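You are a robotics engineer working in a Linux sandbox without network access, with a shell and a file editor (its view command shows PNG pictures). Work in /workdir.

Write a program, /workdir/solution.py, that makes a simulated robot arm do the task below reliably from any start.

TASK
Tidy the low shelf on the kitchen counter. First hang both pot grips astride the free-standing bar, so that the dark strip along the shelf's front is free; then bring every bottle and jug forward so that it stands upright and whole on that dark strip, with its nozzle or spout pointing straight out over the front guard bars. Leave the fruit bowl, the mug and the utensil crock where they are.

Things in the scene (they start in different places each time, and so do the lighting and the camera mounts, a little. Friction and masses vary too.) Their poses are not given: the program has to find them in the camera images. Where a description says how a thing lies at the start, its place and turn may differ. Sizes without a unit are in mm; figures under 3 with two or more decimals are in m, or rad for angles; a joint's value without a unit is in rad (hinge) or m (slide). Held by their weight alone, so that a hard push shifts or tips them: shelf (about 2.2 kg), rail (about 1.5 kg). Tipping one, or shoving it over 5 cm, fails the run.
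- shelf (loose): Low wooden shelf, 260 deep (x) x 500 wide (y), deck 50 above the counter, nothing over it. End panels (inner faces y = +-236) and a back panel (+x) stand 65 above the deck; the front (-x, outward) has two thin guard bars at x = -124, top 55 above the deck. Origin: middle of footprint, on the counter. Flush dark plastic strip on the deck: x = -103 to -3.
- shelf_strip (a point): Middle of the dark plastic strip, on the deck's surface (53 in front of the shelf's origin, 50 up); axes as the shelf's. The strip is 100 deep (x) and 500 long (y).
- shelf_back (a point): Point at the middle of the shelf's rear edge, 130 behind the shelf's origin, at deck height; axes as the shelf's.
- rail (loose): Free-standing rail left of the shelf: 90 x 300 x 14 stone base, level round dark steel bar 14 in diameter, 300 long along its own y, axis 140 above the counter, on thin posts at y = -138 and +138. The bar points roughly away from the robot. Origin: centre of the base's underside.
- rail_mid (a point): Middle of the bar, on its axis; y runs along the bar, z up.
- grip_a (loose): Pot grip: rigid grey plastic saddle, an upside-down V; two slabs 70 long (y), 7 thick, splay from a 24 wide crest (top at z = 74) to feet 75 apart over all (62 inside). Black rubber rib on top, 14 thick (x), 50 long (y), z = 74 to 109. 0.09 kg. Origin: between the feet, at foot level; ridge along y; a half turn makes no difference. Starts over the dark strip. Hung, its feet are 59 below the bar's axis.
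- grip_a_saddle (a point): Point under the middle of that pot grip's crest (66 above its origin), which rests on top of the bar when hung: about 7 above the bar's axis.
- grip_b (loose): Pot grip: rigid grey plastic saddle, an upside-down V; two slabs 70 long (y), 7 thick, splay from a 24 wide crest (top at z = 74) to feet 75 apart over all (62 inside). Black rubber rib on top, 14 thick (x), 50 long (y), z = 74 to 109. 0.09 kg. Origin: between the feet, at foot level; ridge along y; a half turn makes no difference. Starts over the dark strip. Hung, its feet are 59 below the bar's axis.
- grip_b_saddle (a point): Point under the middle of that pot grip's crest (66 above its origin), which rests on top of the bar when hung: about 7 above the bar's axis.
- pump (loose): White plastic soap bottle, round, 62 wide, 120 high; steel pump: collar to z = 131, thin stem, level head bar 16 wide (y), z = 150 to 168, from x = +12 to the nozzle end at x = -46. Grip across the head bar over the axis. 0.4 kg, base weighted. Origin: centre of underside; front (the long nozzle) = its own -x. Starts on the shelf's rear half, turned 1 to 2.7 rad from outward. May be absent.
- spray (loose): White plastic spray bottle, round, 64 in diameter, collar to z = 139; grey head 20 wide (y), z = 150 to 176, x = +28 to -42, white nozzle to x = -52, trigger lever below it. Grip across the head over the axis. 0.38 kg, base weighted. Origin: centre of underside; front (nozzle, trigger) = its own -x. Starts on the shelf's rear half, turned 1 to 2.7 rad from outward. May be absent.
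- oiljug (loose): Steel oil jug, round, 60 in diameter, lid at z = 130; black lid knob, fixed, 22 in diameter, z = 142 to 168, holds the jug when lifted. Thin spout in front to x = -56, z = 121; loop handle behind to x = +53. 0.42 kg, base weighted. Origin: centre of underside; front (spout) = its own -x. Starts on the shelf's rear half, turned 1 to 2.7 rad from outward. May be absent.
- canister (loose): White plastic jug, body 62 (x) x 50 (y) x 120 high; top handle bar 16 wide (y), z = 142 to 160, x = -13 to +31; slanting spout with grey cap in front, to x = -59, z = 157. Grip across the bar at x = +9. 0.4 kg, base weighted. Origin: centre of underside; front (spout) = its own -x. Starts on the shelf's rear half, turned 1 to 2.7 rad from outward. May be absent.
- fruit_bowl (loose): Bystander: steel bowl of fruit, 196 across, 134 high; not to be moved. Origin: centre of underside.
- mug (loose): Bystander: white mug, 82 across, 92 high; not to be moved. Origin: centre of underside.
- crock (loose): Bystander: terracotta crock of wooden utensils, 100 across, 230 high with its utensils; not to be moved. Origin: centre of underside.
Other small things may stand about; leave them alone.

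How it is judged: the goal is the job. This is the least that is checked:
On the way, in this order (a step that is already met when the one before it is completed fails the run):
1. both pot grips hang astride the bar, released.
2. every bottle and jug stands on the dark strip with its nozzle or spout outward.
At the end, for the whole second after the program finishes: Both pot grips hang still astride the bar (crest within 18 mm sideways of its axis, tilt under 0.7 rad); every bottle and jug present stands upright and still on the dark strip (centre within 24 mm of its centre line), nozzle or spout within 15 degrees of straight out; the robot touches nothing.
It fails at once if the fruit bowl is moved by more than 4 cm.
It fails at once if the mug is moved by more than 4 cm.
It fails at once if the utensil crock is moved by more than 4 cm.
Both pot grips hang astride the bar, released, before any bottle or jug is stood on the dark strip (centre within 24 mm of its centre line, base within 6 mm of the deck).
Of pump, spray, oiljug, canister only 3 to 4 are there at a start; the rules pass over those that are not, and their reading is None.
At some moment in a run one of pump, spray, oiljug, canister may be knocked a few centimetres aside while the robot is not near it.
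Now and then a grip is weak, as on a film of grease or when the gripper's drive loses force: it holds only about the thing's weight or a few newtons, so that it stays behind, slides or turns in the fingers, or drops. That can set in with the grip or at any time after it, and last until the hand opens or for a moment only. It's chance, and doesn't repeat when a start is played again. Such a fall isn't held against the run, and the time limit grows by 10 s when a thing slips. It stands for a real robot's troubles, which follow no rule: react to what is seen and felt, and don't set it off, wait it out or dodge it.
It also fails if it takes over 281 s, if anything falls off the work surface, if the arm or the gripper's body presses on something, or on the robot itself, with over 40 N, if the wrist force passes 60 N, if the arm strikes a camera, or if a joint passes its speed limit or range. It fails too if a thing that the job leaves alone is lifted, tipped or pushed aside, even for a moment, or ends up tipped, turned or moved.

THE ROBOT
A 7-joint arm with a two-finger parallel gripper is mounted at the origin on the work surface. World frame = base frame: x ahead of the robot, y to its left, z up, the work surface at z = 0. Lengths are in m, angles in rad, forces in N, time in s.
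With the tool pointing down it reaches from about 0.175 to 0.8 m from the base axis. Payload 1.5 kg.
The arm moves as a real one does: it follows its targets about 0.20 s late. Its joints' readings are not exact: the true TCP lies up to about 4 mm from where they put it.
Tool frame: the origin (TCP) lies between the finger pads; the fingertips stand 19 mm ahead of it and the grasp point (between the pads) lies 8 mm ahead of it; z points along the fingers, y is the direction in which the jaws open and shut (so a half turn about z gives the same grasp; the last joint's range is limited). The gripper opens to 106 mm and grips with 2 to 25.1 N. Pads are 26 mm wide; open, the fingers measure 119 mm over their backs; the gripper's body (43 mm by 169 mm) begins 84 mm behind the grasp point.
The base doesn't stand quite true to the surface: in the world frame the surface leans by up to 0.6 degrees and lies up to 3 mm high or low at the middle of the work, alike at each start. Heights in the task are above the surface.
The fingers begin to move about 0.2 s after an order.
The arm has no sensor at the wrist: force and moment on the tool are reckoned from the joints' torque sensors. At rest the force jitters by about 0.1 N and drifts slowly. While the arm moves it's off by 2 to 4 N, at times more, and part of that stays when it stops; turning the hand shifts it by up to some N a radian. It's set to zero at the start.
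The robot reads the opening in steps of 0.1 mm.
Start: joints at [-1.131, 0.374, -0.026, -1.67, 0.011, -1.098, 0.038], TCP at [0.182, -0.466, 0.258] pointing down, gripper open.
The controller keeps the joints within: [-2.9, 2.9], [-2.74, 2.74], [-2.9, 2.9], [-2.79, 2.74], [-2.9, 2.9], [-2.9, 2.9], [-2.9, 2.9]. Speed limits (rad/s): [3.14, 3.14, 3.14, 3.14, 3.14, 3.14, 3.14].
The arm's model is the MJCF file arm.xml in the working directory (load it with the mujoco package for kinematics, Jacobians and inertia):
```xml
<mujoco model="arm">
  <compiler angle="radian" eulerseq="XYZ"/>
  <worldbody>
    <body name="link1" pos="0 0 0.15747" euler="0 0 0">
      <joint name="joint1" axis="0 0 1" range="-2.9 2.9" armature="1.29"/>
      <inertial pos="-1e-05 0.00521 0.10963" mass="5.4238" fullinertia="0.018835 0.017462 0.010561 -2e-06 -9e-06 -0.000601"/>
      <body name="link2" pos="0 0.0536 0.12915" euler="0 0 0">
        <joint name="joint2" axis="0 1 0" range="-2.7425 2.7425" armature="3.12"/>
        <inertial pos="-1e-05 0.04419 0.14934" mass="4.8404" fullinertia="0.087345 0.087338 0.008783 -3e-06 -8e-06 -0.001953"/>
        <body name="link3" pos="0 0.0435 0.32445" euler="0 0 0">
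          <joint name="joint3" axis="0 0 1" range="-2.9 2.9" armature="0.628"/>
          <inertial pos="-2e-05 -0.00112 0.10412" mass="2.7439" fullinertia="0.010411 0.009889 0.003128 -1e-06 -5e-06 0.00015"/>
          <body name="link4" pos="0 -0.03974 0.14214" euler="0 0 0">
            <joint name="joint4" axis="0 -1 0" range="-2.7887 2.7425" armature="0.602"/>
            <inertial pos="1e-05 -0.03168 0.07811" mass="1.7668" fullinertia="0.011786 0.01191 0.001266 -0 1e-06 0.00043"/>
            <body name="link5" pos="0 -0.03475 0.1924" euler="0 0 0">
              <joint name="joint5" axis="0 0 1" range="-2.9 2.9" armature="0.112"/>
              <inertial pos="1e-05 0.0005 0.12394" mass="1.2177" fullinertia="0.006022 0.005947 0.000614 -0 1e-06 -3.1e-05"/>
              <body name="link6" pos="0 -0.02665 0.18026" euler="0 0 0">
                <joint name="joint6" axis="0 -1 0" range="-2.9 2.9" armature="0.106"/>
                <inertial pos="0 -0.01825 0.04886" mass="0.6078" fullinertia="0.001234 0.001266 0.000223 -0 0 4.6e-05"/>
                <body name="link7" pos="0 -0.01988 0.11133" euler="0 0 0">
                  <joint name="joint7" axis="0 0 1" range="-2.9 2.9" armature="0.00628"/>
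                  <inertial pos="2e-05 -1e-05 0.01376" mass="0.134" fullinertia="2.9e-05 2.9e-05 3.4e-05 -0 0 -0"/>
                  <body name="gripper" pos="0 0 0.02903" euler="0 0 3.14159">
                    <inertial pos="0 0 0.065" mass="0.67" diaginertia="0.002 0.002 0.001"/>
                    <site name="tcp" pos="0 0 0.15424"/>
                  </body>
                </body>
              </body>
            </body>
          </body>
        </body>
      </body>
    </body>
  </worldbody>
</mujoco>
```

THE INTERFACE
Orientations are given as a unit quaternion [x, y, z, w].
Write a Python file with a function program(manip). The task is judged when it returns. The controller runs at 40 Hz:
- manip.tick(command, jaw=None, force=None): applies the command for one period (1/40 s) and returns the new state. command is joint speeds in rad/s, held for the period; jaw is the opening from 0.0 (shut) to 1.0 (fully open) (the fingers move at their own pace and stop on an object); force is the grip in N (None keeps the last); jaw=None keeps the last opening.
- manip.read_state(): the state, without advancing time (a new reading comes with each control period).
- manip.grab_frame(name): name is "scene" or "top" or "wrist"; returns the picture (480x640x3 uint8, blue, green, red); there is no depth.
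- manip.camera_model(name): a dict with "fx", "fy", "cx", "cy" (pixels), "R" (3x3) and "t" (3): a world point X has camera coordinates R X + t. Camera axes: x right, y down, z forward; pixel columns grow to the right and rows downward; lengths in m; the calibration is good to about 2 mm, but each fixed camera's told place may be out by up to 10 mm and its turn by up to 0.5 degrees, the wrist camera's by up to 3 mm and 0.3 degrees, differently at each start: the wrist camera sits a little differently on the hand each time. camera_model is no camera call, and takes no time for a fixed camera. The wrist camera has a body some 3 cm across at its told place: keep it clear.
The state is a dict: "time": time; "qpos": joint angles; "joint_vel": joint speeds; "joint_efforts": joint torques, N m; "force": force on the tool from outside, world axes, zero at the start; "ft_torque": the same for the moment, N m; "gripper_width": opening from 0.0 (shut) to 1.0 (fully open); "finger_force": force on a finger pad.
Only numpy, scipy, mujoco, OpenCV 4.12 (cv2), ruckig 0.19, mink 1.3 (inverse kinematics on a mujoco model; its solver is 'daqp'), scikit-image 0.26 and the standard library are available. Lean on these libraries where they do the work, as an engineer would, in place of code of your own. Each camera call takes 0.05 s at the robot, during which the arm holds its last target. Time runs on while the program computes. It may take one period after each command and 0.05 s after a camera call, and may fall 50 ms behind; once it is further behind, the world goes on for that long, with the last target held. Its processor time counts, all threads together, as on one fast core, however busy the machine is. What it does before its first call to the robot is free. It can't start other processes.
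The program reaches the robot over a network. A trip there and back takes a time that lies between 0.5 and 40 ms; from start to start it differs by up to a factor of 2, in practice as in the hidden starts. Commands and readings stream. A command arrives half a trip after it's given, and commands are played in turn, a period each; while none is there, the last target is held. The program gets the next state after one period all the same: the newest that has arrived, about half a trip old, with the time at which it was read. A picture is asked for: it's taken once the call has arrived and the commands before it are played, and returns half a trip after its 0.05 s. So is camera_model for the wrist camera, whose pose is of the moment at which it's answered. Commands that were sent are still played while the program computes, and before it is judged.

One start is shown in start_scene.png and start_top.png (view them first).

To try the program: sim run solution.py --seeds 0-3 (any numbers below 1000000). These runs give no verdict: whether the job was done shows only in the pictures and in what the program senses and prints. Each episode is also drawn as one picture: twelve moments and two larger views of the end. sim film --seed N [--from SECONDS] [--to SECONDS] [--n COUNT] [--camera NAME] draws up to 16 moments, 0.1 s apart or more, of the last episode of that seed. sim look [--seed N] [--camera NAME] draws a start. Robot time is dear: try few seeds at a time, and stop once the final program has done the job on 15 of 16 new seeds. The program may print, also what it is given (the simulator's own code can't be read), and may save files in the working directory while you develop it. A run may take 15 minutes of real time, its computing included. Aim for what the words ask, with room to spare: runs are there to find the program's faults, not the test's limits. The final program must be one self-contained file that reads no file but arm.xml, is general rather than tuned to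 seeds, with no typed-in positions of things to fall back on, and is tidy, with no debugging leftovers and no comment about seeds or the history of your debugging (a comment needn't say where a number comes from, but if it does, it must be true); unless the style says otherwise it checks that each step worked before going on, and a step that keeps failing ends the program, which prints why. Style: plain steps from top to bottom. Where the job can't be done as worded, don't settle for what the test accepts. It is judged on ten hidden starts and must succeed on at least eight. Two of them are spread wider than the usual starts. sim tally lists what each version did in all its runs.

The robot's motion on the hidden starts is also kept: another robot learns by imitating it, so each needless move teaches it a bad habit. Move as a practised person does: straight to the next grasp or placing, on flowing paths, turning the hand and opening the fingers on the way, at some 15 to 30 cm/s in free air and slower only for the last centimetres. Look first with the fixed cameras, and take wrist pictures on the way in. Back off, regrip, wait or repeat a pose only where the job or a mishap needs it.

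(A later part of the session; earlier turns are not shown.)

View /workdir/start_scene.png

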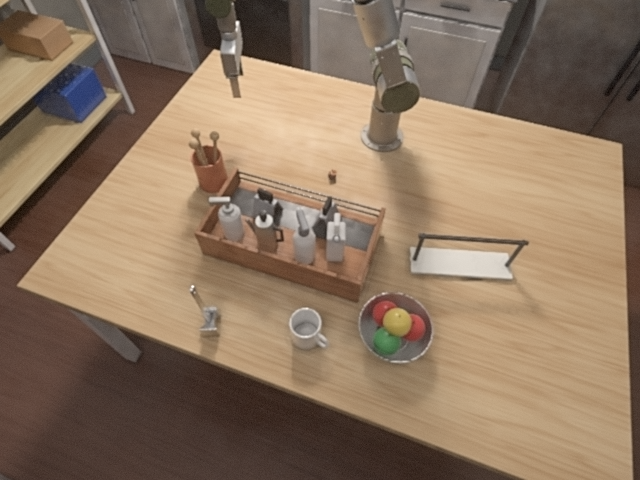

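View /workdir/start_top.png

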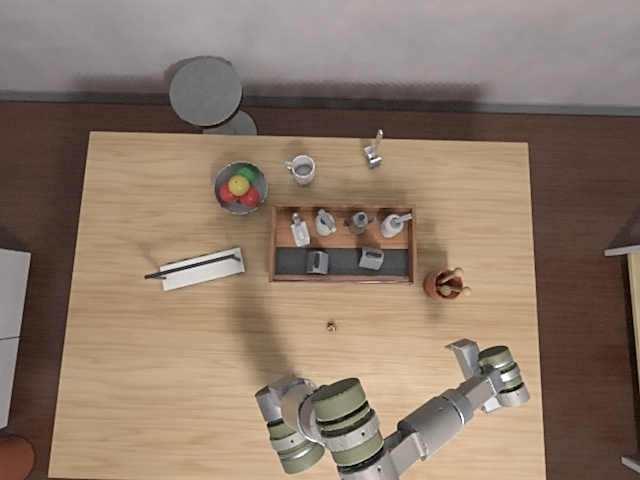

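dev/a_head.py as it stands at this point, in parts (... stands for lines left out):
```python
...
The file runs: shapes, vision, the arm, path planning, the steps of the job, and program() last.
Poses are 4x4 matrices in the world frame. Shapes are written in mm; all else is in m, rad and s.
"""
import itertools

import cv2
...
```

```bash
cd /workdir; python - <<'E'
exec(open('dev/ed.py').read())
s=open('dev/b_shapes.py').read()
a=s.index('    "oiljug": Shape([');b=s.index('    "canister"')
s=s[:a]+'    "oiljug": Shape(JUG_PARTS),\n'+s[b:]
s=s.replace('BOTTLES = {','''JUG_PARTS = [
    (lathe((30, 0), (30, 88), (24.2, 129)), ANY), (lathe((24.2, 128), (24.2, 130.5)), GREY),
    (rod((0, 0, 130), (0, 0, 143), 5.4), BLACK), (rod((0, 0, 143), (0, 0, 168), 10.4), BLACK),
    (rod((-30, 0, 53), (-48.5, 0, 121), 5.2), GREY), (rod((25, 0, 108), (51, 0, 101), 4.4), BLACK),
    (rod((48, 0, 51), (48, 0, 101), 4.4), BLACK), (rod((28, 0, 41), (51, 0, 51), 4.4), BLACK),
]
JUG_BODY, JUG_SPOUT_AND_HANDLE = Shape(JUG_PARTS[:4]), Shape(JUG_PARTS[4:], spacing=0.0025)
BOTTLES = {''')
open('dev/b_shapes.py','w').write(s)
ed('d_arm','''                self.steps = self.steps[:0]
                return False
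        return True
''','''                self.steps = self.steps[:0]
                return False
        return True
''','''    def arrive(self, limit=7.0):
        """Finish a descent; if it meets more than `limit` newtons, stay there and return False."""
        free = self.state["force"][2]
        self.steps = np.r_[self.steps, np.zeros((5, 6))]
        if self.run(trouble=lambda: self.state["force"][2] - free > limit):
            return True
        self.now[2] = self.hand()[2, 3]
        return False
''','''    def descend(self, end, limit):
        """Curve down to this stance, slowly at the last; at more than `limit` newtons, stay and return False."""
        start, free = self.goal, self.state["force"][2]

        def pressed():
            return self.state["force"][2] - free > limit

        over = np.r_[end[:2], start[2] - 0.2 * (start[2] - end[2])]
        self.follow(curve(start, [over], at_height(end, min(end[2] + 0.007, over[2])), [0.02], (0, 0.55)), STEADY)
        if self.run(0.2, pressed):
            self.go(end, SLOW)
            self.steps = np.r_[self.steps, np.zeros((LAG_PERIODS, 6))]
            if self.run(0, pressed):
                return True
        self.now[2] = self.hand()[2, 3]
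        return False

    def rise(self, height):
        self.go(at_height(self.goal, height), FAST)
        self.run()
''','LEVERS =','LAG_PERIODS = 5  # allowed for the arm to catch up with its target\nLEVERS =',
'''        self.opening = opening
        self.jaws_ordered = self.state["time"]
        self.tick()
''','''        self.opening = opening
        self.tick()
        self.jaws_ordered = self.state["time"]
''','self.jaws_ordered + 0.4','self.jaws_ordered + 0.37')
E
cat > dev/e_world.py <<'E'
# ---------------------------------------------------------------- what is where

DECK, STRIP, BAR_HEIGHT, HANG_DEPTH = 0.05, -0.053, 0.14, 0.059
STANDING = [0.01, 0.01, 0.0002, 0, 0, 0.3]  # how far the pose of a standing thing may be out
LOOSE = [0.01, 0.01, 0.01, 0.2, 0.2, 0.3]
SEEN, SURE = 0.26, 0.42  # shares of a thing's edges that match: enough to go by, and beyond doubt
NO_SHIFT = np.zeros((1, 3))
# For each kind, in its own frame: where the fingertips go, the axis the jaws shut along, the width gripped.
HOLDS = {
    "pot grip": ((0, 0, 0.089), 0, 0.014),
    "pot grip on its side": ((0, 0, 0.089), 1, 0.050),
    "pump": ((0, 0, 0.143), 1, 0.016),
    "spray": ((0, 0, 0.147), 1, 0.020),
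    "oiljug": ((0, 0, 0.139), 1, 0.022),
    "canister": ((0.009, 0, 0.135), 1, 0.016),
}


class Thing:
    def __init__(self, name, shape, T):
        self.name, self.shape, self.pose = name, shape, T
        self.tries = 0

    @property
    def hold(self):
        on_side = self.shape is POT_GRIP and abs(self.pose[2, 0]) > 0.6
        return HOLDS["pot grip on its side" if on_side else self.name]

    @property
    def centre(self):
        return apply(self.pose, [0, 0, self.shape.centre[2]])


class World:
    def __init__(self, shelf, rail, grips, bottles):
        self.shelf, self.rail, self.grips, self.bottles = shelf, rail, grips, bottles
        self.things = [shelf, rail, *grips, *bottles]
        self.doubt = 0.024  # how far all of it may be out as a whole

    def on_shelf(self, thing):
        return inv(self.shelf.pose) @ thing.pose

    def around(self, thing, within=0.15):
        """The shelf and whatever else is near the thing, as (shape, pose)."""
        return [(other.shape, other.pose) for other in self.things if other is not thing
                and (other is self.shelf or norm(other.pose[:2, 3] - thing.pose[:2, 3]) < within)]

    def free_shifts(self, thing, reach, step):
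        """The shifts of a thing that do not put it where another one is."""
        shifts = grid(reach, reach, step)
        for other in self.grips + self.bottles:
            if other is not thing:
                shifts = shifts[(norm(thing.centre + shifts - other.centre, axis=1) > 0.045)
                                | (norm(shifts, axis=1) < 0.007)]
        return shifts

    def is_hung(self, grip):
        x, y, z = apply(inv(self.rail.pose) @ grip.pose, [0, 0, HANG_DEPTH])
        return abs(x) < 0.014 and abs(y) < 0.14 and abs(z - BAR_HEIGHT) < 0.02 and tilt_of(grip.pose) < 0.5

    def is_placed(self, bottle):
        T = self.on_shelf(bottle)
        return abs(T[0, 3] - STRIP) < 0.012 and abs(yaw_of(T)) < 0.14 and tilt_of(T) < 0.1


def agreement(views, shape, T, others):
    return search(views, shape, [T], NO_SHIFT, 0.003, others).item() / len(views)


def best_fit(results):
    return max(results, key=lambda result: result[1])


def find_shelf(cameras, views):
    """Find the shelf in each fixed view, and correct the two cameras so that they agree on it."""
    poses, shifts = turned(pose(0.5), np.arange(-0.6, 0.61, 0.06)), grid(0.25, 0.4, 0.014)
    rough = peaks(search(views[:1], SHELF, poses, shifts, 0.014), poses, shifts, 1, 0)[0]
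    found = []
    for view in views:
        poses, shifts = turned(rough, np.arange(-0.06, 0.061, 0.015)), grid(0.045, 0.045, 0.004)
        guesses = peaks(search([view], SHELF, poses, shifts, 0.004), poses, shifts, 3, 0.008)
        T, match = best_fit(fit([view], SHELF, guess, [0.02, 0.02, 0.008, 0.008, 0.008, 0.05], (), (3, 3, 2, 2, 2))
                            for guess in guesses)
        if match < SEEN:
            raise Failure("the shelf is not to be seen")
        found.append(T)
    shelf = pose(*np.mean(found, 0)[:2, 3], 0, yaw_of(np.mean(found, 0)))
    for name, view, T in zip(cameras.poses, views, found):
        cameras.poses[name] = view.camera = shelf @ inv(T) @ view.camera
    return Thing("shelf", SHELF, shelf)


def find_rail(views, shelf):
    """Search the counter to the left of the shelf; the rail's y axis is taken to point away from the robot."""
    poses = turned(shelf.pose @ pose(-0.1, 0.55), circle(24, np.pi))
    shifts = grid(0.36, 0.34, 0.018, yaw_of(shelf.pose))
    rough = peaks(search(views, RAIL, poses, shifts, 0.018), poses, shifts, 1, 0)[0]
    T = best_pose(views, RAIL, turned(rough, np.arange(-0.12, 0.121, 0.03)), 0.028, 0.004)
    T, match = fit(views, RAIL, T, [0.02, 0.02, 0.003, 0, 0, 0.1], reaches=(3, 2, 2))
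    if match < SEEN:
        raise Failure("the rail is not to be seen")
    return Thing("rail", RAIL, T if T[:2, 1] @ T[:2, 3] > 0 else T @ pose(yaw=np.pi))


def turn_jug(views, T):
    """The jug's pose, turned as its spout and handle show."""
    poses = [T @ pose(yaw=angle) for angle in circle(36)]
    return poses[search(views, JUG_SPOUT_AND_HANDLE, poses, NO_SHIFT, 0.003, [(JUG_BODY, T)]).argmax()]


def find_turn(views, shape, T, others):
    """Try a roughly placed standing thing at every turn; returns its pose and the share of edges that match."""
    angles = circle(24)
    poses, shifts = turned(T, angles), grid(0.009, 0.009, 0.003)
    table = search(views, shape, poses, shifts, 0.003)
    scores, results = table.max(1), []
    for _ in range(3):
        i = scores.argmax()
        results.append(fit(views, shape, pose(*shifts[table[i].argmax()]) @ poses[i], STANDING, others, (5, 3, 2, 2)))
        scores[abs(wrap(angles - angles[i])) < 0.6] = -np.inf
    if shape is BOTTLES["oiljug"]:
        return fit(views, shape, turn_jug(views, best_fit(results)[0]), STANDING, others, (4, 2, 2))
    return best_fit(results)


def candidates(views, shelf, name, shape):
    """The three likeliest places on the deck for one kind of thing, as (thing, score), the best first."""
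    poses, shifts = turned(shelf.pose @ pose(z=DECK), circle(10)), grid(0.1, 0.21, 0.006, yaw_of(shelf.pose))
    others, found = [(SHELF, shelf.pose)], []
    for rough in peaks(search(views, shape, poses, shifts, 0.006), poses, shifts, 3, 0.055):
        T, match = find_turn(views, shape, rough, others)
        found.append((Thing(name, shape, T), match + agreement(views, shape, T, others)))
    return sorted(found, key=lambda result: -result[1])


def survey(cameras):
    """Find everything with the fixed cameras."""
    views = cameras.fixed(frames=2)
    shelf = find_shelf(cameras, views)
    rail = find_rail(views, shelf)
    grips = [grip for grip, _ in candidates(views, shelf, "pot grip", POT_GRIP)[:2]]

    def worth(choice):
        there = [thing for thing, _ in choice if thing]
        apart = all(norm(a.pose[:2, 3] - b.pose[:2, 3]) > 0.045 for a, b in itertools.combinations(there + grips, 2))
        return sum(score for _, score in choice) if apart and len(there) >= 3 else 0.0

    absent = (None, 0.8)
    choice = max(itertools.product(*[candidates(views, shelf, name, shape) + [absent]
                                     for name, shape in BOTTLES.items()]), key=worth)
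    if not worth(choice):
        raise Failure("fewer than three bottles and jugs are to be seen")
    return World(shelf, rail, grips, [thing for thing, _ in choice if thing])


def anchor(world, cameras, view):
    """Measure the shelf in a wrist view, and move all that is known along with it."""
    shifts, levels = grid(world.doubt, world.doubt, 0.0025), [pose(z=z) for z in (-0.004, 0, 0.004)]
    table = sum(search([view], thing.shape, [level @ thing.pose for level in levels], shifts, 0.0025)
                * (2 if thing is world.shelf else 1)
                for thing in world.things if thing is world.shelf or in_sight(view, [thing.centre], ()).all())
    shelf = peaks(table, levels, shifts, 1, 0)[0] @ world.shelf.pose
    shelf, match = fit([view], SHELF, shelf, [0.002, 0.002, 0.005, 0, 0, 0.01], world.around(world.shelf, 0.25),
                       (8, 5, 3, 2))
    if match > SURE:
        correction = shelf @ inv(world.shelf.pose)
        cameras.poses = {name: correction @ T for name, T in cameras.poses.items()}
        for thing in world.things:
            thing.pose = correction @ thing.pose
        world.doubt = 0.008


def measure(world, thing, view):
    """Measure a thing at rest in a close wrist view; False if it is not there."""
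    views, others = [view], world.around(thing)
    on_deck = tilt_of(thing.pose) < 0.01 and abs(world.on_shelf(thing)[2, 3] - DECK) < 0.008
    if on_deck:
        thing.pose[2, 3] = world.shelf.pose[2, 3] + DECK
    T = best_pose(views, thing.shape, turned(thing.pose, [-0.12, 0, 0.12]), world.doubt + 0.004, 0.002)
    T, match = fit(views, thing.shape, T, STANDING if on_deck else [0.01, 0.01, 0.001, 0, 0, 0.3], others)
    if match < SURE and on_deck:
        poses, shifts = turned(thing.pose, circle(12)), world.free_shifts(thing, 0.08, 0.005)
        rough = peaks(search(views, thing.shape, poses, shifts, 0.005), poses, shifts, 1, 0)[0]
        T, match = best_fit([(T, match), find_turn(views, thing.shape, rough, others)])
    elif thing.name == "oiljug":
        T, match = fit(views, thing.shape, turn_jug(views, T), STANDING, others, (4, 2))
    if match > SEEN:
        thing.pose = T
    return match > SEEN


def measure_rail(world, view):
    others = world.around(world.rail, 0.25)
    poses = [T for z in (-0.005, 0, 0.005) for T in turned(pose(z=z) @ world.rail.pose, [-0.015, 0, 0.015])]
    shifts = grid(0.014, 0, 0.001, yaw_of(world.rail.pose))
    rough = peaks(search([view], RAIL, poses, shifts, 0.002, others), poses, shifts, 1, 0)[0]
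    T, match = fit([view], RAIL, rough, [0.003, 0.003, 0.001, 0, 0, 0.02], others, (6, 3, 2))
    if match > SURE:
        world.rail.pose = T


def measure_held(thing, view, in_hand):
    """How the thing sits in the hand now: it may have slid down, swung or turned since the grasp."""
    views = [view]
    T, match = fit(views, thing.shape, view.hand @ in_hand, [0.002, 0.002, 0, 0, 0, 0.1], (), (8, 5, 3, 2))
    spins = np.arange(-0.75, 0.76, 0.25) if thing.name == "oiljug" else [0.0]
    poses = [view.hand @ pose(z=slide) @ turn([0, swing, 0]) @ in_hand @ pose(yaw=spin)
             for slide, swing, spin in itertools.product((0, 0.007, 0.014, 0.021), np.arange(-3, 4) * 0.08, spins)
             if not (swing and spin)]
    slipped, slipped_match = fit(views, thing.shape, best_pose(views, thing.shape, poses, 0.006, 0.002), LOOSE)
    return inv(view.hand) @ (slipped if slipped_match > max(SEEN, 1.35 * match) else T)


def measure_hung(world, grip, view):
    """Measure a pot grip that was just let go on the bar, where it may still swing; False if it is not there."""
    pivot = world.rail.pose @ pose(0, (inv(world.rail.pose) @ grip.pose)[1, 3], BAR_HEIGHT)
    poses = [pivot @ turn([0, swing, 0]) @ pose(z=-HANG_DEPTH) for swing in np.arange(-6, 7) * 0.05]
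    rough = best_pose([view], POT_GRIP, poses, 0.012, 0.0015)
    grip.pose, match = fit([view], POT_GRIP, rough, [0.005, 0.005, 0.002, 0.05, 0.05, 0.05], world.around(grip))
    return match > SEEN and world.is_hung(grip)


def watch(world, cameras, apart_from=None):
    """See with the fixed cameras whether a bottle has been knocked aside, and follow it if so."""
    views = cameras.fixed()
    for bottle in world.bottles:
        if bottle is apart_from:
            continue
        shifts, others = world.free_shifts(bottle, 0.08, 0.004), world.around(bottle)
        shift = shifts[search(views, bottle.shape, [bottle.pose], shifts, 0.004).argmax()]
        if norm(shift) > 0.007:
            _, match_here = fit(views, bottle.shape, bottle.pose, [0.0003, 0.0003, 0, 0, 0, 0], others, (2, 2))
            T, match = find_turn(views, bottle.shape, pose(*shift) @ bottle.pose, others)
            if match > max(SEEN, match_here + 0.03):
                bottle.pose = T


def find_dropped(world, thing, views):
    """Search around a thing's last place, in each of the ways it can come to rest; False if it is not seen."""
    rests = [(np.eye(4), DECK)]
    if thing.shape is POT_GRIP:
        on_end, on_side = turn([np.pi / 2, 0, 0]), turn([0, 1.85, 0])
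        rests = [*itertools.product((np.eye(4), on_end, on_side), (0, DECK)), (np.eye(4), BAR_HEIGHT - HANG_DEPTH)]
    shape, others, results = thing.shape, world.around(thing, 0.4), []
    x, y, _ = thing.centre
    for rest, level in rests:
        height = world.shelf.pose[2, 3] + level - apply(rest, shape.all_corners)[:, 2].min()
        centred = pose(*-apply(rest, [0, 0, shape.centre[2]])[:2]) @ rest
        poses = [pose(x, y, height, yaw) @ centred for yaw in circle(16)]
        thing.pose = poses[0]
        shifts = world.free_shifts(thing, 0.15, 0.0075)
        for rough in peaks(search(views, shape, poses, shifts, 0.0075), poses, shifts, 2, 0.04):
            T, match = find_turn(views, shape, rough, others)
            results.append((T, match + agreement(views, shape, T, others)))
            T, match = fit(views, shape, T, LOOSE, others, (12, 10, 8, 8, 6, 4, 3, 2))  # it may lean on something
            results.append((T, match + agreement(views, shape, T, others) - 0.12))
    thing.pose, score = best_fit(results)
    return score > 2 * SEEN


E
cat > dev/f_plan.py <<'E'
# ---------------------------------------------------------------- planning

TRAVEL = 0.285  # TCP height at which the fingertips clear all that stands about
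FINGERTIP = 0.019
LIFT = 0.03  # how high above the deck a bottle is carried
CLEARANCE = 0.016
JAW_PLAYS = (0.03, 0.016)  # how much wider than a thing the fingers open: as a rule, and in a tight spot
BAR_PLACES = (0.045, -0.055)  # along the bar, the far one first

Grasp = namedtuple("Grasp", "stance opening room")


def hand_room(points, at, opening):
    """The least gap between these points and the open hand as it comes down to a stance."""
    boxes = np.array([[(0, 0, -0.029), (0.013, opening / 2 + 0.008, 0.048)],  # middle and half size: fingers,
                      [(0, 0, -0.116), (0.022, 0.085, 0.04)],  # body,
                      [(0.082, 0.025, -0.134), (0.018, 0.018, 0.018)],  # camera
                      [(0, 0, -0.25), (0.045, 0.045, 0.1)]])  # and wrist
    to_hand = inv(hand_pose(at))
    local = np.vstack([apply(to_hand, points - [0, 0, z]) for z in ((0, 0.03, 0.06, 0.09) if at[4] else (0,))])
    return (abs(local[:, None] - boxes[:, 0]) - boxes[:, 1]).max(2).min()


def crowding(world, thing, in_hand, path):
    """How badly a thing carried along the path crowds the others; zero if it keeps its distance."""
    points = np.array([apply(hand_pose(at) @ in_hand, thing.shape.probes) for at in path[::8]])
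    gaps = np.full(points.shape[:2], CLEARANCE)
    for other in world.things:
        if other is not thing:
            local, corners = apply(inv(other.pose), points), other.shape.all_corners
            near = ((local > corners.min(0) - CLEARANCE) & (local < corners.max(0) + CLEARANCE)).all(2)
            if other is world.shelf:
                near &= local[..., 2] > DECK + CLEARANCE
            if near.any():
                gaps[near] = np.minimum(gaps[near], other.shape.distance(local[near]))
    gaps = gaps.min(1)
    travelled = norm(path[::8, :2] - path[0, :2], axis=1)
    wanted = np.minimum(CLEARANCE, gaps[0] - 0.002 + 0.15 * travelled)
    return np.sum(np.maximum(wanted - gaps, 0) ** 2) / CLEARANCE ** 2


def freest(world, thing, in_hand, paths):
    """The first of the paths that is free, or else the least crowded one, with its crowding."""
    best = None
    for path in paths:
        cost = crowding(world, thing, in_hand, path)
        if best is None or cost < best[1] - 0.1:
            best = (path, cost)
        if best[1] < 0.1:
            break
    return best


def overreach(*stances):
    """How far these stances ask the last joint, or the wrist's reach, beyond what is comfortable."""
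    total = 0.0
    for at in stances:
        wrist = at[:2] + 0.295 * np.sin(at[4]) * np.array([np.cos(at[3]), np.sin(at[3])])
        total += max(0.0, abs(last_joint(at, at[3])) + 0.8 * abs(at[4]) - 2.7)
        total += 5 * max(0.0, abs(np.hypot(*wrist) - 0.52) - 0.24)
    return total


def release_stances(thing, in_hand, destination, hand_yaw):
    """The two stances, the one nearer this yaw first, that bring the held thing upright to its destination."""
    period, pivot = (np.pi, [0, 0, HANG_DEPTH]) if thing.shape is POT_GRIP else (2 * np.pi, [0, 0, 0])
    held = DOWNWARD @ in_hand
    lean = np.arctan2(held[0, 2], held[2, 2])
    pitch = -np.clip(lean, -1.1, 1.1) if abs(lean) > 0.04 else 0.0
    short = wrap(yaw_of(destination) - yaw_of(turn([0, -lean, 0]) @ held) - hand_yaw, period)
    offset = apply(turn([0, pitch, 0]) @ held, pivot)
    return [stance(apply(destination, pivot) - apply(pose(yaw=yaw), offset), yaw, pitch)
            for yaw in (hand_yaw + short, hand_yaw + short - np.copysign(period, short))]


def choose_grasp(world, thing, destination, hand_yaw):
    """The grasp with room for the hand that needs the least turning, from its present yaw to the destination."""
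    tips, axis, width = thing.hold
    if thing.name == "oiljug":  # its knob is round
        yaws = hand_yaw + np.arange(-16, 17) * 0.2
    else:
        yaws = np.arctan2(thing.pose[1, axis], thing.pose[0, axis]) + np.arange(-2.5, 3) * np.pi
    options = []
    for yaw in yaws:
        lean = np.arctan2(thing.pose[:2, 2] @ [np.cos(yaw), np.sin(yaw)], thing.pose[2, 2])
        for pitch in {np.clip(lean, -most, most) if abs(lean) > 0.1 else 0.0 for most in (0.35, 0.65, 0.9)}:
            tcp = apply(thing.pose, tips) - hand_pose([0, 0, 0, yaw, pitch])[:3, 2] * FINGERTIP
            at = stance(tcp, yaw, pitch)
            ends = release_stances(thing, inv(hand_pose(at)) @ thing.pose, destination, yaw)
            effort = min(1.2 * abs(end[3] - yaw) + 25 * overreach(at, end) for end in ends)
            effort += abs(yaw - hand_yaw) + 10 * abs(pitch - np.clip(lean, -0.65, 0.65))
            options += [(effort + 0.5 * i, at, width + play) for i, play in enumerate(JAW_PLAYS)]
    options.sort(key=lambda option: option[0])

    points = np.vstack([apply(T, shape.edges[:, :3]) for shape, T in world.around(thing, 0.3)])
    points = points[points[:, 2] > apply(thing.pose, tips)[2] - 0.02]
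    grasps = []
    for effort, at, opening in options:
        if effort < options[0][0] + 6:
            grasps.append(Grasp(at, opening, hand_room(points, at, opening) if len(points) else np.inf))
            if grasps[-1].room > 0.005:
                break
    return max(grasps, key=lambda grasp: grasp.room)


def bar_place(world, grip):
    """Where on the bar to hang this pot grip."""
    taken = [(inv(world.rail.pose) @ other.pose)[1, 3] for other in world.grips
             if other is not grip and world.is_hung(other)]
    y = taken[0] - np.copysign(0.095, taken[0]) if taken else 0.04
    return world.rail.pose @ pose(0, y, BAR_HEIGHT - HANG_DEPTH)


def path_to_bar(world, grip, start, in_hand):
    """Up out of the shelf and over to the bar, swerving round the bottles or rising over them if need be."""
    end = min(release_stances(grip, in_hand, pose(z=0.092) @ bar_place(world, grip), start[3]), key=overreach)
    outward = -world.shelf.pose[:3, 0]
    rising = (end[2] - start[2]) / (abs(end[2] - start[2]) + norm(end[:2] - start[:2]))

    def paths():
        for extra, swerve, wait in itertools.product((0, 0.08), (0, 0.04, 0.08), (0.6, 0.95)):
            up = np.r_[start[:2], end[2] + extra]
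            middle = (up + np.r_[end[:2], up[2]]) / 2 + outward * swerve
            yield curve(start, [up + outward * swerve / 4, middle], end, [0.06, 0.2], (wait * rising, 0.97))

    return freest(world, grip, in_hand, paths())[0]


def strip_place(world, bottle, aside=0.0):
    """Where on the strip to stand this bottle: straight ahead of it, with room left for the others."""
    row = sorted(world.bottles, key=lambda other: world.on_shelf(other)[1, 3])
    gaps = 0.105 * np.arange(len(row))
    weights = [50.0 if other is not bottle and world.is_placed(other) else 1.0 for other in row]
    packed = isotonic_regression([world.on_shelf(other)[1, 3] for other in row] - gaps, weights=weights).x
    y = (np.clip(packed, -0.172, 0.172 - gaps[-1]) + gaps)[row.index(bottle)]
    return world.shelf.pose @ pose(STRIP, np.clip(y + aside, -0.19, 0.19), DECK)


def path_to_strip(world, bottle, start, in_hand, asides=(0, 0.02, -0.02, 0.04, -0.04, 0.07, -0.07)):
    """Up a little and forward to above the strip, turning on the way; returns it with its crowding."""
    outward = -world.shelf.pose[:3, 0]
    up = start[:3] + [0, 0, LIFT]

    def paths():
        for aside in asides:
            ends = release_stances(bottle, in_hand, pose(z=LIFT) @ strip_place(world, bottle, aside), start[3])
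            ends = [end for end in ends if overreach(end) <= max(0.2, min(map(overreach, ends)))]
            for end, bend, turning in itertools.product(ends, (0, 1, -1), ((0.1, 1), (0.5, 1))):
                middle, ahead = (up + end[:3]) / 2, up + outward * (outward @ (end[:3] - up))
                yield curve(start, [up, middle + bend * (ahead - middle)], end, [0.015, 0.05], turning)

    return freest(world, bottle, in_hand, paths())


def next_bottle(world, hand):
    """The bottle to bring forward next: working in from the nearer end of the row, the first with a free path."""
    waiting = sorted((bottle for bottle in world.bottles if not world.is_placed(bottle)),
                     key=lambda bottle: world.on_shelf(bottle)[1, 3])
    if len(waiting) < 2:
        return waiting[0] if waiting else None
    if norm(waiting[-1].pose[:2, 3] - hand[:2]) < norm(waiting[0].pose[:2, 3] - hand[:2]):
        waiting.reverse()
    costs = {}
    for bottle in waiting:
        start, _, room = choose_grasp(world, bottle, strip_place(world, bottle), hand[3])
        _, crowded = path_to_strip(world, bottle, start, inv(hand_pose(start)) @ bottle.pose, asides=[0])
        costs[bottle] = crowded + 500 * max(0.0, 0.004 - room)
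        if costs[bottle] < 0.4:
            break
    return min(costs, key=costs.get)


E
sed -i '/^BAR_PLACES/d' dev/f_plan.py; sed -i 's/^import itertools/import itertools\nfrom collections import namedtuple/' dev/a_head.py
cat > dev/g_job.py <<'E'
# ---------------------------------------------------------------- the steps

MOST_TRIES = 6


def count_try(thing):
    thing.tries += 1
    if thing.tries > MOST_TRIES:
        raise Failure(f"the {thing.name} is still not in its place after {MOST_TRIES} tries")


def fly(arm, end):
    """Start the empty hand up, over everything and down to this stance, turning on the way."""
    start = arm.goal
    distance = norm(end[:2] - start[:2])
    height = TRAVEL + min(0.02, 0.05 * distance)
    rise, fall = abs(height - start[2]), height - end[2]
    length = rise + distance + fall
    clear = np.clip(TRAVEL - 0.035 - start[2], 0, rise)
    vias = [np.r_[start[:2], max(height, start[2])], np.r_[end[:2], height]]
    arm.follow(curve(start, vias, end, [0.05, 0.05], (clear / length, 1 - 0.7 * fall / length)), FAST)


def approach(arm, cameras, world, thing, place_for):
    """Fly to above the thing and measure it on the way in; returns the grasp, or None if it is not there."""
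    grasp = choose_grasp(world, thing, place_for(world, thing), arm.goal[3])
    for _ in range(3):
        above = at_height(stance(grasp.stance[:3], grasp.stance[3]), TRAVEL - 0.01)
        fly(arm, above)
        arm.run(left=0.6)
        arm.opening = grasp.opening
        arm.run(left=0.15)
        view = cameras.wrist()
        anchor(world, cameras, view)
        if not measure(world, thing, view):
            return None
        grasp = choose_grasp(world, thing, place_for(world, thing), above[3])
        if norm(grasp.stance[:2] - above[:2]) < 0.025 and abs(grasp.stance[3] - above[3]) < 0.45:
            return grasp
    return None


def take(arm, cameras, world, thing, grasp):
    """Come down and shut the fingers on the thing; returns its pose in the hand, or None if they missed it."""
    if grasp.room < -0.008:
        raise Failure(f"the {thing.name} lies where the hand cannot get at it")
    arm.opening = grasp.opening
    if not arm.descend(grasp.stance, limit=10):
        return None
    arm.set_jaws(0.0)
    watch(world, cameras, apart_from=thing)
    arm.await_jaws()
    return inv(arm.hand()) @ thing.pose if abs(arm.width - thing.hold[2]) < 0.005 else None


def carry(arm, cameras, thing, in_hand, path, speed):
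    """Carry the thing nearly to the path's end; returns its pose in the hand by then, or None if it dropped."""
    width = arm.width
    arm.follow(path, speed)
    if not arm.run(left=0.2, trouble=lambda: arm.width < width - 0.005):
        thing.pose = arm.hand() @ in_hand
        return None
    view = cameras.wrist()
    in_hand = measure_held(thing, view, in_hand)
    thing.pose = view.hand @ in_hand
    return in_hand, view


def let_go(arm, cameras, world, thing, in_hand, destination):
    """Lower the thing to its destination, or until it touches, and open the fingers."""
    opening = arm.width + JAW_PLAYS[0]
    arm.descend(release_stances(thing, in_hand, destination, arm.goal[3])[0], limit=9)
    arm.set_jaws(opening)
    thing.pose = destination
    watch(world, cameras, apart_from=thing)
    arm.await_jaws()


def hang(arm, cameras, world, grip):
    """Take a pot grip by its rib and hang it astride the bar; False after a mishap."""
    grasp = approach(arm, cameras, world, grip, bar_place)
    if grasp is None:
        return False
    in_hand = take(arm, cameras, world, grip, grasp)
    if in_hand is None:
        return False
    carried = carry(arm, cameras, grip, in_hand, path_to_bar(world, grip, arm.goal, in_hand), FAST)
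    if carried is None:
        return False
    in_hand, view = carried
    measure_rail(world, view)
    let_go(arm, cameras, world, grip, in_hand, bar_place(world, grip))
    return measure_hung(world, grip, cameras.wrist())


def bring_forward(arm, cameras, world, bottle):
    """Take a bottle by its head and stand it on the strip, facing out; False after a mishap."""
    if tilt_of(bottle.pose) > 0.8:
        raise Failure(f"the {bottle.name} has fallen over")
    grasp = approach(arm, cameras, world, bottle, strip_place)
    if grasp is None:
        return False
    if world.is_placed(bottle):
        return True
    in_hand = take(arm, cameras, world, bottle, grasp)
    if in_hand is None:
        return False
    path, _ = path_to_strip(world, bottle, arm.goal, in_hand)
    along_strip = (inv(world.shelf.pose) @ hand_pose(path[-1]) @ in_hand)[1, 3]
    carried = carry(arm, cameras, bottle, in_hand, path, STEADY)
    if carried is None:
        return False
    in_hand, _ = carried
    let_go(arm, cameras, world, bottle, in_hand, world.shelf.pose @ pose(STRIP, along_strip, DECK))
    return measure(world, bottle, cameras.wrist())


def find_again(arm, cameras, world, thing):
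    """After a mishap: open the hand, draw it up and look where the thing has got to."""
    print(f"The {thing.name} is not where it should be; looking for it.")
    arm.set_jaws(max(arm.width, 0.02) + JAW_PLAYS[0] if arm.opening == 0 else arm.opening)
    arm.await_jaws()
    last_seen = thing.pose
    for height in (TRAVEL + 0.02, TRAVEL + 0.1):
        arm.rise(height)
        thing.pose = last_seen
        views = cameras.fixed()
        if find_dropped(world, thing, [*views, cameras.wrist()]):
            return
    raise Failure(f"the {thing.name} is not to be found in a state to be picked up")


def program(manip):
    arm = Arm(manip)
    cameras = Cameras(manip, arm)
    try:
        # 1. Look.
        cameras.calibrate_mount()
        world = survey(cameras)

        # 2. Hang both pot grips, the one nearer the bar first, so that neither is carried over the other.
        for grip in sorted(world.grips, key=lambda grip: norm(grip.centre - world.rail.centre)):
            while not world.is_hung(grip):
                count_try(grip)
                if not hang(arm, cameras, world, grip):
                    find_again(arm, cameras, world, grip)

        # 3. Bring the bottles and jugs forward.
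        while bottle := next_bottle(world, arm.goal):
            count_try(bottle)
            if not bring_forward(arm, cameras, world, bottle):
                find_again(arm, cameras, world, bottle)

            # 4. After the last one, draw the hand clear and make sure that all still stand right.
            if all(map(world.is_placed, world.bottles)):
                arm.rise(TRAVEL + 0.04)
                watch(world, cameras)
        print("Done: both pot grips hang on the bar, and the bottles and jugs face out on the strip.")
    except Failure as why:
        print(f"Stopped: {why}.")
E
python - <<'E'
s=open('dev/z_dev.py').read()
a=s.index('_r=relocate');b=s.index("hook('tick'")
s=s[:a]+'''_w=watch
def watch(w,c,**k):
    b=[t.pose for t in w.bottles];n=len(MS);_w(w,c,**k)
    if len(MS)>n: say('  WATCH',[t.name+desc(inv(x)@t.pose)+desc(w.on_shelf(t)) for x,t in zip(b,w.bottles) if x is not t.pose],MS[n:])
hook('anchor',lambda r,i,w,*a:say('  anchor',desc(w.shelf.pose),i))
hook('measure_held',lambda r,i,t,v,h:say('  held',desc(inv(h)@r),i))
hook('freest',lambda r,i,w,t,*a:r[1]>0 and say('  PATH',t.name,'%.2f'%r[1],i))
hook('take',lambda r,i,a,c,w,t,g:say('  take' if r is not None else '  MISS','w%.1f ff%.0f room %.0f open %.0f'%(a.width*1000,a.state['finger_force'],g.room*1000,g.opening*1000),g.stance[3:].round(2),'q7 %.2f'%a.state['qpos'][6]))
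hook('descend',lambda r,i,a,e:r or say('  TOUCH',a.state['force'].round(1),'%.1f'%(1000*(a.now[2]-e[2]))),Arm)
hook('measure_rail',lambda r,i,w,v:say('  rail',desc(w.on_shelf(w.rail)),i))
hook('measure_hung',lambda r,i,w,t,v:say('  hung',r,desc(inv(w.rail.pose)@t.pose),i))
hook('find_dropped',lambda r,i,w,t,v:say('FOUND',r,desc(w.on_shelf(t)),i[:7],'%.2f %.2f'%(fit(v,t.shape,t.pose,[0]*6,w.around(t,.4),(2,))[1],agreement(v,t.shape,t.pose,w.around(t,.4)))))
'''+s[b:]
s=s.replace("b=t.pose;t0","b=t.pose.copy();t0").replace("REC['end']=snap();","REC['end']=snap();'w' in CTX and say('END',*[t.name+desc(CTX['w'].on_shelf(t)) for t in CTX['w'].bottles]);")
open('dev/z_dev.py','w').write(s)
E
sh dev/build.sh; sh dev/go.sh 2,4,5,8
```

```text
seed 2: ran (50.88 s, 4.98 s of it while the program computed)
peaks (forces smoothed over 0.04 s; joint_speed as a share of its limit): {'wrist_N': 6.13, 'joint_speed': 0.57}
printed:
The oiljug is not where it should be; looking for it.
Done: both pot grips hang on the bar, and the bottles and jugs face out on the strip.
rec 5d0d41
1.33   cand pot grip [1.15, 1.14, 0.62]
1.66   cand pump [1.36, 1.26, 0.86]
1.99   cand spray [1.36, 1.09, 0.72]
2.52   cand oiljug [1.32, 0.71, 0.64]
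2.84   cand canister [1.12, 0.66, 0.62]
2.84 survey 3468ms  [562.9 -75.2 0.0 y-6.6 t0.0] rail[-197.1 306.0 -0.9 y-9.9 t0.0] pot grip[-40.1 -39.7 50.0 y-24.6 t0.0] pot grip[-34.3 110.7 50.0 y-25.2 t0.0] pump[62.1 -46.6 50.0 y-130.9 t0.0] spray[49.0 46.0 50.0 y-14.1 t0.0] oiljug[51.1 183.8 50.0 y-18.0 t0.0] canister[32.9 -138.2 50.0 y101.3 t0.0]
5.83   anchor [556.6 -77.5 -4.7 y-6.8 t0.0] 58ms [0.79]
5.88 measure pot grip True [0.3 -0.1 -0.0 y0.5 t0.0] 10ms [0.51]
7.63   take w13.9 ff25 room 9 open 44 [-2.12  0.   -0.  ] q7 2.23
9.44   held [0.7 1.1 -0.0 y0.2 t0.0] 36ms [0.54, 0.61]
9.44   rail [-197.9 300.9 -0.6 y-10.0 t0.0] 23ms [0.66]
11.07   hung True [1.7 38.7 81.1 y-0.3 t1.6] 39ms [0.59]
13.48   anchor [557.4 -77.0 -2.7 y-6.9 t0.0] 29ms [0.83]
13.48 measure pot grip True [1.1 -0.0 0.0 y0.8 t0.0] 9ms [0.52]
15.21   take w13.9 ff25 room 17 open 44 [-2.11  0.   -0.  ] q7 1.94
17.20   held [0.4 1.0 -0.0 y0.2 t0.0] 35ms [0.46, 0.55]
17.20   rail [-199.5 300.3 -0.7 y-9.8 t0.0] 26ms [0.66]
18.86   hung True [6.8 -56.5 81.5 y0.0 t5.9] 44ms [0.53]
20.74   anchor [554.4 -78.1 -2.6 y-7.0 t0.0] 27ms [0.88]
20.80 measure oiljug True [1.8 -1.2 -0.0 y-0.3 t0.0] 49ms [0.6, 0.6]
22.29   take w21.5 ff25 room 97 open 52 [-1.87  0.   -0.  ] q7 2.05
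22.92 ** The oiljug is not where it should be; looking for it.
25.00 FOUND True [46.6 180.8 50.0 y-18.5 t0.0] 797ms [ 0.54 0.45
25.66   anchor [554.3 -78.6 -2.4 y-7.0 t0.0] 29ms [0.86]
25.73 measure oiljug True [-0.5 0.8 0.0 y0.6 t0.0] 55ms [0.58, 0.58]
27.23   take w21.5 ff25 room 94 open 52 [-1.68  0.   -0.  ] q7 1.87
28.25   held [0.4 0.5 -0.0 y-0.1 t0.0] 59ms [0.44, 0.51]
29.57 measure oiljug True [1.3 0.2 -0.1 y-1.8 t0.0] 54ms [0.46, 0.46]
31.12   anchor [555.7 -80.9 -0.9 y-7.0 t0.0] 24ms [0.79]
31.12 measure spray True [0.9 1.4 -0.0 y-0.7 t0.0] 8ms [0.47]
32.56   take w20.0 ff25 room 28 open 50 [-0.38  0.   -0.  ] q7 0.35
33.57   held [0.0 0.1 -0.0 y-0.6 t0.0] 53ms [0.69, 0.67]
34.85 measure spray True [0.3 0.3 0.0 y0.7 t0.0] 15ms [0.58]
36.93   anchor [557.3 -77.0 -1.8 y-6.8 t0.0] 36ms [0.83]
36.93 measure pump True [-0.3 1.0 0.0 y-0.6 t0.0] 18ms [0.57]
38.41   take w15.8 ff25 room 51 open 46 [-2.42  0.   -0.  ] q7 2.24
40.62   held [0.1 0.2 -0.0 y-0.6 t0.0] 42ms [0.59, 0.72]
41.89 measure pump True [1.6 0.2 0.0 y0.3 t0.0] 15ms [0.57]
43.65   anchor [558.9 -78.9 -1.1 y-7.1 t0.0] 35ms [0.81]
43.74 measure canister True [-0.4 -0.9 -0.0 y0.5 t0.0] 113ms [0.37, 0.39, 0.33, 0.07]
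45.23   take w15.9 ff25 room 61 open 46 [1.65 0.   0.  ] q7 -1.97
47.00   held [-0.4 -1.0 0.0 y-0.1 t0.0] 43ms [0.39, 0.49]
48.33 measure canister True [-0.7 1.5 0.0 y-0.0 t0.0] 90ms [0.36, 0.29, 0.23, 0.19]
49.52 ** Done: both pot grips hang on the bar, and the bottles and jugs face out on the strip.
49.52 END pump[-51.4 -45.2 50.0 y0.3 t0.0] spray[-52.7 59.4 50.0 y0.7 t0.0] oiljug[-51.7 172.2 49.9 y-1.8 t0.0] canister[-53.7 -148.8 50.0 y-0.0 t0.0]
seed 4: ran (51.57 s, 6.9 s of it while the program computed)
peaks (forces smoothed over 0.04 s; joint_speed as a share of its limit): {'wrist_N': 6.06, 'joint_speed': 0.56}
printed:
The pot grip is not where it should be; looking for it.
Done: both pot grips hang on the bar, and the bottles and jugs face out on the strip.
rec dcc96a
1.32   cand pot grip [0.99, 0.94, 0.48]
1.63   cand pump [1.36, 0.98, 0.59]
1.98   cand spray [1.09, 1.04, 0.58]
2.52   cand oiljug [1.26, 0.6, 0.38]
2.84   cand canister [0.65, 0.6, 0.5]
2.84 survey 3369ms  [511.3 -161.9 0.0 y-6.9 t0.0] rail[13.7 457.4 0.3 y-5.2 t0.0] pot grip[-23.1 111.8 50.0 y-164.7 t0.0] pot grip[-36.6 -106.1 50.0 y-130.4 t0.0] pump[61.7 181.0 50.0 y-172.4 t0.0] spray[64.4 -58.5 50.0 y-117.4 t0.0] oiljug[75.3 60.8 50.0 y117.2 t0.0]
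5.41   anchor [514.8 -158.5 -2.1 y-6.9 t0.0] 47ms [0.68]
5.46 measure pot grip True [0.3 1.8 0.0 y-0.6 t0.0] 13ms [0.51]
7.17   take w13.9 ff25 room 18 open 44 [-1.44  0.   -0.  ] q7 1.39
7.17   PATH pot grip 0.09 0ms []
9.38   held [0.2 -0.2 -0.0 y0.3 t0.0] 35ms [0.47, 0.49]
9.38   rail [12.9 454.5 0.9 y-5.2 t0.0] 19ms [0.65]
11.01   hung True [1.9 35.5 79.4 y-0.3 t1.6] 39ms [0.42]
14.17   anchor [515.8 -156.5 -0.3 y-6.9 t0.0] 37ms [0.83]
14.17 measure pot grip True [1.7 0.5 0.0 y0.6 t0.0] 15ms [0.47]
15.95   take w13.9 ff25 room 16 open 44 [-0.81  0.   -0.  ] q7 0.35
16.45 ** The pot grip is not where it should be; looking for it.
20.94 FOUND True [-37.7 -108.8 50.0 y-129.1 t0.0] 4284ms  0.53 0.42
21.46   anchor [515.9 -157.7 -0.7 y-6.9 t0.0] 26ms [0.82]
21.46 measure pot grip True [-0.7 -1.0 0.0 y-0.0 t0.0] 9ms [0.53]
23.19   take w13.9 ff25 room 18 open 44 [-0.8  0.  -0. ] q7 0.34
25.93   held [0.0 0.3 0.0 y0.3 t0.0] 28ms [0.51, 0.53]
25.93   rail [12.5 453.8 -4.0 y-4.9 t0.0] 18ms [0.67]
27.58   hung True [0.9 -59.6 82.5 y-0.6 t0.8] 39ms [0.48]
29.69   anchor [511.9 -157.1 -0.4 y-7.2 t0.0] 38ms [0.67]
29.69 measure pump True [-1.9 1.4 -0.0 y-1.5 t0.0] 10ms [0.45]
31.15   take w15.9 ff25 room 64 open 46 [-0.02  0.   -0.  ] q7 0.08
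34.03   held [-1.0 0.8 0.0 y0.6 t0.0] 28ms [0.51, 0.57]
35.33 measure pump True [2.4 1.0 -0.0 y-0.6 t0.0] 12ms [0.51]
36.94   anchor [515.3 -160.0 -0.2 y-7.0 t0.0] 28ms [0.66]
37.01 measure oiljug True [-0.3 -0.2 -0.1 y-0.5 t0.0] 47ms [0.54, 0.54]
38.48   take w21.5 ff25 room 32 open 52 [2.4 0.  0. ] q7 -2.55
40.60   held [-1.2 -0.3 0.0 y-0.0 t0.0] 59ms [0.52, 0.48]
41.94 measure oiljug True [1.8 0.6 -0.1 y-0.0 t0.0] 67ms [0.51, 0.51]
44.21   anchor [516.5 -158.3 -0.5 y-7.0 t0.0] 32ms [0.77]
44.21 measure spray True [-0.4 1.9 0.0 y0.1 t0.0] 12ms [0.54]
45.70   take w20.0 ff25 room 74 open 50 [-2.17  0.   -0.  ] q7 1.84
47.82   held [0.1 0.2 -0.0 y-1.0 t0.0] 55ms [0.51, 0.67]
49.10 measure spray True [0.3 0.0 -0.0 y1.3 t0.0] 14ms [0.49]
50.21 ** Done: both pot grips hang on the bar, and the bottles and jugs face out on the strip.
50.21 END pump[-50.6 173.0 50.0 y-0.6 t0.0] spray[-52.7 -59.0 50.0 y1.3 t0.0] oiljug[-51.2 61.4 49.9 y-0.0 t0.0]
seed 5: ran (48.77 s, 4.06 s of it while the program computed)
peaks (forces smoothed over 0.04 s; joint_speed as a share of its limit): {'wrist_N': 11.96, 'joint_speed': 0.51}
printed:
The spray is not where it should be; looking for it.
Done: both pot grips hang on the bar, and the bottles and jugs face out on the strip.
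rec f52708
1.29   cand pot grip [1.21, 1.17, 0.7]
1.60   cand pump [1.33, 1.12, 0.53]
1.95   cand spray [1.32, 1.08, 0.55]
2.49   cand oiljug [1.23, 0.8, 0.65]
2.81   cand canister [0.65, 0.54, 0.31]
2.81 survey 3343ms  [467.7 -260.6 0.0 y0.7 t0.0] rail[-46.3 683.2 1.7 y6.2 t0.0] pot grip[-36.0 -109.4 50.0 y38.4 t0.0] pot grip[0.2 160.3 50.0 y-9.0 t0.0] pump[-18.8 57.2 50.0 y-15.6 t0.0] spray[60.2 -162.4 50.0 y-47.1 t0.0] oiljug[71.8 -50.2 50.0 y133.3 t0.0]
5.17   anchor [461.8 -255.5 -4.7 y0.5 t0.0] 36ms [0.7]
5.17 measure pot grip True [0.2 -1.7 0.0 y-2.1 t0.0] 12ms [0.48]
6.92   take w13.9 ff25 room 57 open 44 [-1.76  0.   -0.  ] q7 1.60
9.78   held [0.5 0.8 0.0 y-0.1 t0.0] 33ms [0.54, 0.66]
9.78   rail [-49.9 679.7 -3.2 y6.0 t0.0] 21ms [0.6]
11.42   hung True [3.1 39.3 80.4 y-0.3 t2.7] 34ms [0.61]
15.40   anchor [464.5 -253.4 -2.7 y0.6 t0.0] 23ms [0.83]
15.40 measure pot grip True [1.9 -0.8 0.0 y0.2 t0.0] 10ms [0.47]
17.12   take w13.9 ff25 room 24 open 44 [-0.89  0.   -0.  ] q7 0.23
17.12   PATH pot grip 0.00 10ms []
20.91   held [-0.1 -0.8 0.0 y-0.2 t0.0] 25ms [0.63, 0.63]
20.91   rail [-51.7 680.3 -3.4 y5.8 t0.0] 16ms [0.54]
22.53   hung True [3.4 -56.7 78.9 y0.0 t2.7] 36ms [0.63]
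25.65   anchor [462.5 -256.8 -3.0 y0.5 t0.0] 29ms [0.87]
25.65 measure pump True [1.7 1.7 -0.0 y-6.6 t0.0] 9ms [0.53]
27.16   take w15.8 ff25 room 83 open 46 [-0.38  0.    0.  ] q7 0.01
27.88   held [0.5 -0.6 -0.0 y0.7 t0.0] 50ms [0.71, 0.74]
29.16 measure pump True [0.6 -0.5 -0.1 y-1.2 t0.0] 18ms [0.56]
29.16   PATH oiljug 0.00 0ms []
30.50   anchor [463.2 -254.0 -2.8 y0.6 t0.0] 25ms [0.75]
30.50 measure oiljug True [-1.4 -0.0 -0.0 y-0.3 t0.0] 41ms [0.58, 0.57]
32.00   take w21.3 ff25 room 35 open 52 [-0.  0.  0.] q7 -0.47
32.00   PATH oiljug 0.00 0ms []
34.32   held [-0.5 0.1 0.0 y2.9 t0.0] 79ms [0.53, 0.56]
35.62 measure oiljug True [1.2 0.1 0.0 y-1.0 t0.0] 54ms [0.49, 0.49]
37.40   anchor [463.7 -252.4 -3.6 y0.4 t0.0] 35ms [0.68]
37.40 measure spray True [1.2 0.7 0.0 y0.3 t0.0] 10ms [0.54]
38.86   take w19.8 ff25 room 113 open 50 [-0.81  0.   -0.  ] q7 0.18
40.09   held [-0.5 -0.5 0.0 y-0.6 t0.0] 38ms [0.07, 0.18]
40.37   TOUCH [-0.  -2.5  8.2] 32.0
40.92 measure spray False [0.0 0.0 -0.0 y0.0 t0.0] 140ms [0.05, 0.16, 0.24, 0.08]
40.92 ** The spray is not where it should be; looking for it.
42.24 FOUND True [-26.4 -144.0 50.0 y9.8 t0.0] 638ms [ 0.49 0.70
42.88   anchor [464.9 -255.6 -2.1 y0.4 t0.0] 31ms [0.71]
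42.88 measure spray True [-0.9 3.0 0.0 y0.8 t0.0] 14ms [0.54]
44.33   take w19.8 ff25 room 36 open 50 [0.19 0.   0.  ] q7 -0.89
45.00   held [0.6 0.0 -0.0 y-1.9 t0.0] 70ms [0.66, 0.68]
46.29 measure spray True [-0.1 -0.2 -0.0 y-0.1 t0.0] 15ms [0.48]
47.42 ** Done: both pot grips hang on the bar, and the bottles and jugs face out on the strip.
47.42 END pump[-52.4 57.8 49.9 y-1.2 t0.0] spray[-53.1 -156.1 50.0 y-0.1 t0.0] oiljug[-51.8 -51.2 50.0 y-1.0 t0.0]
seed 8: ran (51.03 s, 4.1 s of it while the program computed)
peaks (forces smoothed over 0.04 s; joint_speed as a share of its limit): {'wrist_N': 5.33, 'joint_speed': 0.59}
printed:
Done: both pot grips hang on the bar, and the bottles and jugs face out on the strip.
rec e275d2
1.31   cand pot grip [1.26, 1.0, 0.6]
1.62   cand pump [1.41, 1.05, 0.79]
1.96   cand spray [1.1, 0.98, 0.75]
2.50   cand oiljug [1.34, 0.58, 0.46]
2.81   cand canister [1.21, 0.7, 0.59]
2.81 survey 3495ms  [573.6 -115.9 0.0 y4.2 t0.0] rail[-18.4 410.8 -2.3 y-9.1 t0.0] pot grip[-58.4 -77.8 50.0 y-6.6 t0.0] pot grip[-49.5 98.4 50.0 y-43.0 t0.0] pump[55.4 164.0 50.0 y118.4 t0.0] spray[67.8 -168.8 50.0 y-110.5 t0.0] oiljug[58.9 -80.7 50.0 y-154.3 t0.0] canister[53.2 73.8 50.0 y-169.6 t0.0]
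5.58   anchor [565.0 -106.2 -5.5 y4.3 t0.0] 48ms [0.73]
5.58 measure pot grip True [3.0 0.8 0.0 y0.5 t0.0] 13ms [0.57]
7.38   take w13.9 ff25 room 25 open 44 [-2.24  0.   -0.  ] q7 2.26
9.49   held [0.3 0.4 0.0 y0.7 t0.0] 33ms [0.42, 0.46]
9.49   rail [-21.6 410.9 3.1 y-9.2 t0.0] 20ms [0.52]
11.10   hung True [9.1 37.6 78.8 y1.7 t7.4] 38ms [0.47]
13.93   anchor [565.1 -106.2 -3.4 y4.3 t0.0] 33ms [0.83]
13.93 measure pot grip True [1.6 -1.2 0.0 y-1.1 t0.0] 13ms [0.52]
15.67   take w13.9 ff25 room 20 open 44 [-1.63  0.   -0.  ] q7 1.32
18.02   held [0.2 0.1 -0.0 y0.1 t0.0] 26ms [0.44, 0.47]
18.02   rail [-21.6 406.8 -1.6 y-9.0 t0.0] 25ms [0.56]
19.59   WATCH ['pump[22.5 -12.1 0.0 y4.6 t0.0][55.4 189.5 50.0 y123.0 t0.0]', 'canister[-14.0 -35.5 0.0 y-1.3 t0.0][60.6 111.3 50.0 y-171.0 t0.0]'] [0.14, 0.52, 0.37, 0.35, 0.1, 0.46, 0.4, 0.2]
19.68   hung True [6.3 -54.3 81.3 y0.0 t5.1] 42ms [0.47]
22.73   anchor [563.6 -109.0 -2.5 y4.2 t0.0] 23ms [0.68]
22.73 measure pump True [-0.9 -1.1 -0.0 y0.7 t0.0] 8ms [0.5]
24.22   take w15.9 ff25 room 35 open 46 [2.23 0.   0.  ] q7 -2.06
26.32   held [-0.5 -0.1 0.0 y0.1 t0.0] 45ms [0.69, 0.71]
27.60 measure pump True [1.4 0.9 -0.0 y-0.7 t0.0] 12ms [0.52]
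28.77   anchor [563.6 -110.6 -0.7 y4.2 t0.0] 31ms [0.66]
28.88 measure canister True [-2.4 0.6 0.0 y-0.5 t0.0] 90ms [0.39, 0.38, 0.29, 0.05]
30.37   take w15.9 ff25 room 57 open 46 [0.22 0.   0.  ] q7 -0.18
33.43   held [-0.1 1.1 -0.0 y0.3 t0.0] 45ms [0.37, 0.38]
34.81 measure canister True [9.8 -0.2 -0.0 y-0.1 t0.0] 136ms [0.33, 0.33, 0.23, 0.19]
36.50   anchor [566.6 -106.8 -2.6 y4.3 t0.0] 27ms [0.72]
36.55 measure oiljug True [-0.0 1.7 -0.0 y-1.4 t0.0] 39ms [0.63, 0.63]
38.09   take w21.5 ff25 room 7 open 52 [-2.67  0.   -0.  ] q7 2.43
40.66   held [-0.5 0.0 0.0 y-0.5 t0.0] 57ms [0.47, 0.54]
41.92 measure oiljug True [1.7 -0.4 0.0 y0.4 t0.0] 39ms [0.48, 0.49]
43.85   anchor [565.3 -106.1 -0.9 y4.4 t0.0] 40ms [0.79]
43.91 measure spray True [-0.4 -0.4 -0.0 y-3.9 t0.0] 13ms [0.49]
45.36   take w20.0 ff25 room 74 open 50 [-1.92  0.   -0.  ] q7 1.56
47.37   held [-0.1 0.3 0.0 y-0.8 t0.0] 51ms [0.61, 0.76]
48.64 measure spray True [0.6 0.0 0.0 y0.9 t0.0] 21ms [0.58]
49.73 ** Done: both pot grips hang on the bar, and the bottles and jugs face out on the strip.
49.73 END pump[-51.6 172.9 50.0 y-0.7 t0.0] spray[-52.4 -172.0 50.0 y0.9 t0.0] oiljug[-51.3 -67.4 50.0 y0.4 t0.0] canister[-43.2 66.8 50.0 y-0.1 t0.0]
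seed 2 drawn, picture: /workdir/pics/film_23_2.png
seed 4 drawn, picture: /workdir/pics/film_23_4.png
seed 5 drawn, picture: /workdir/pics/film_23_5.png
seed 8 drawn, picture: /workdir/pics/film_23_8.png
4 run
```

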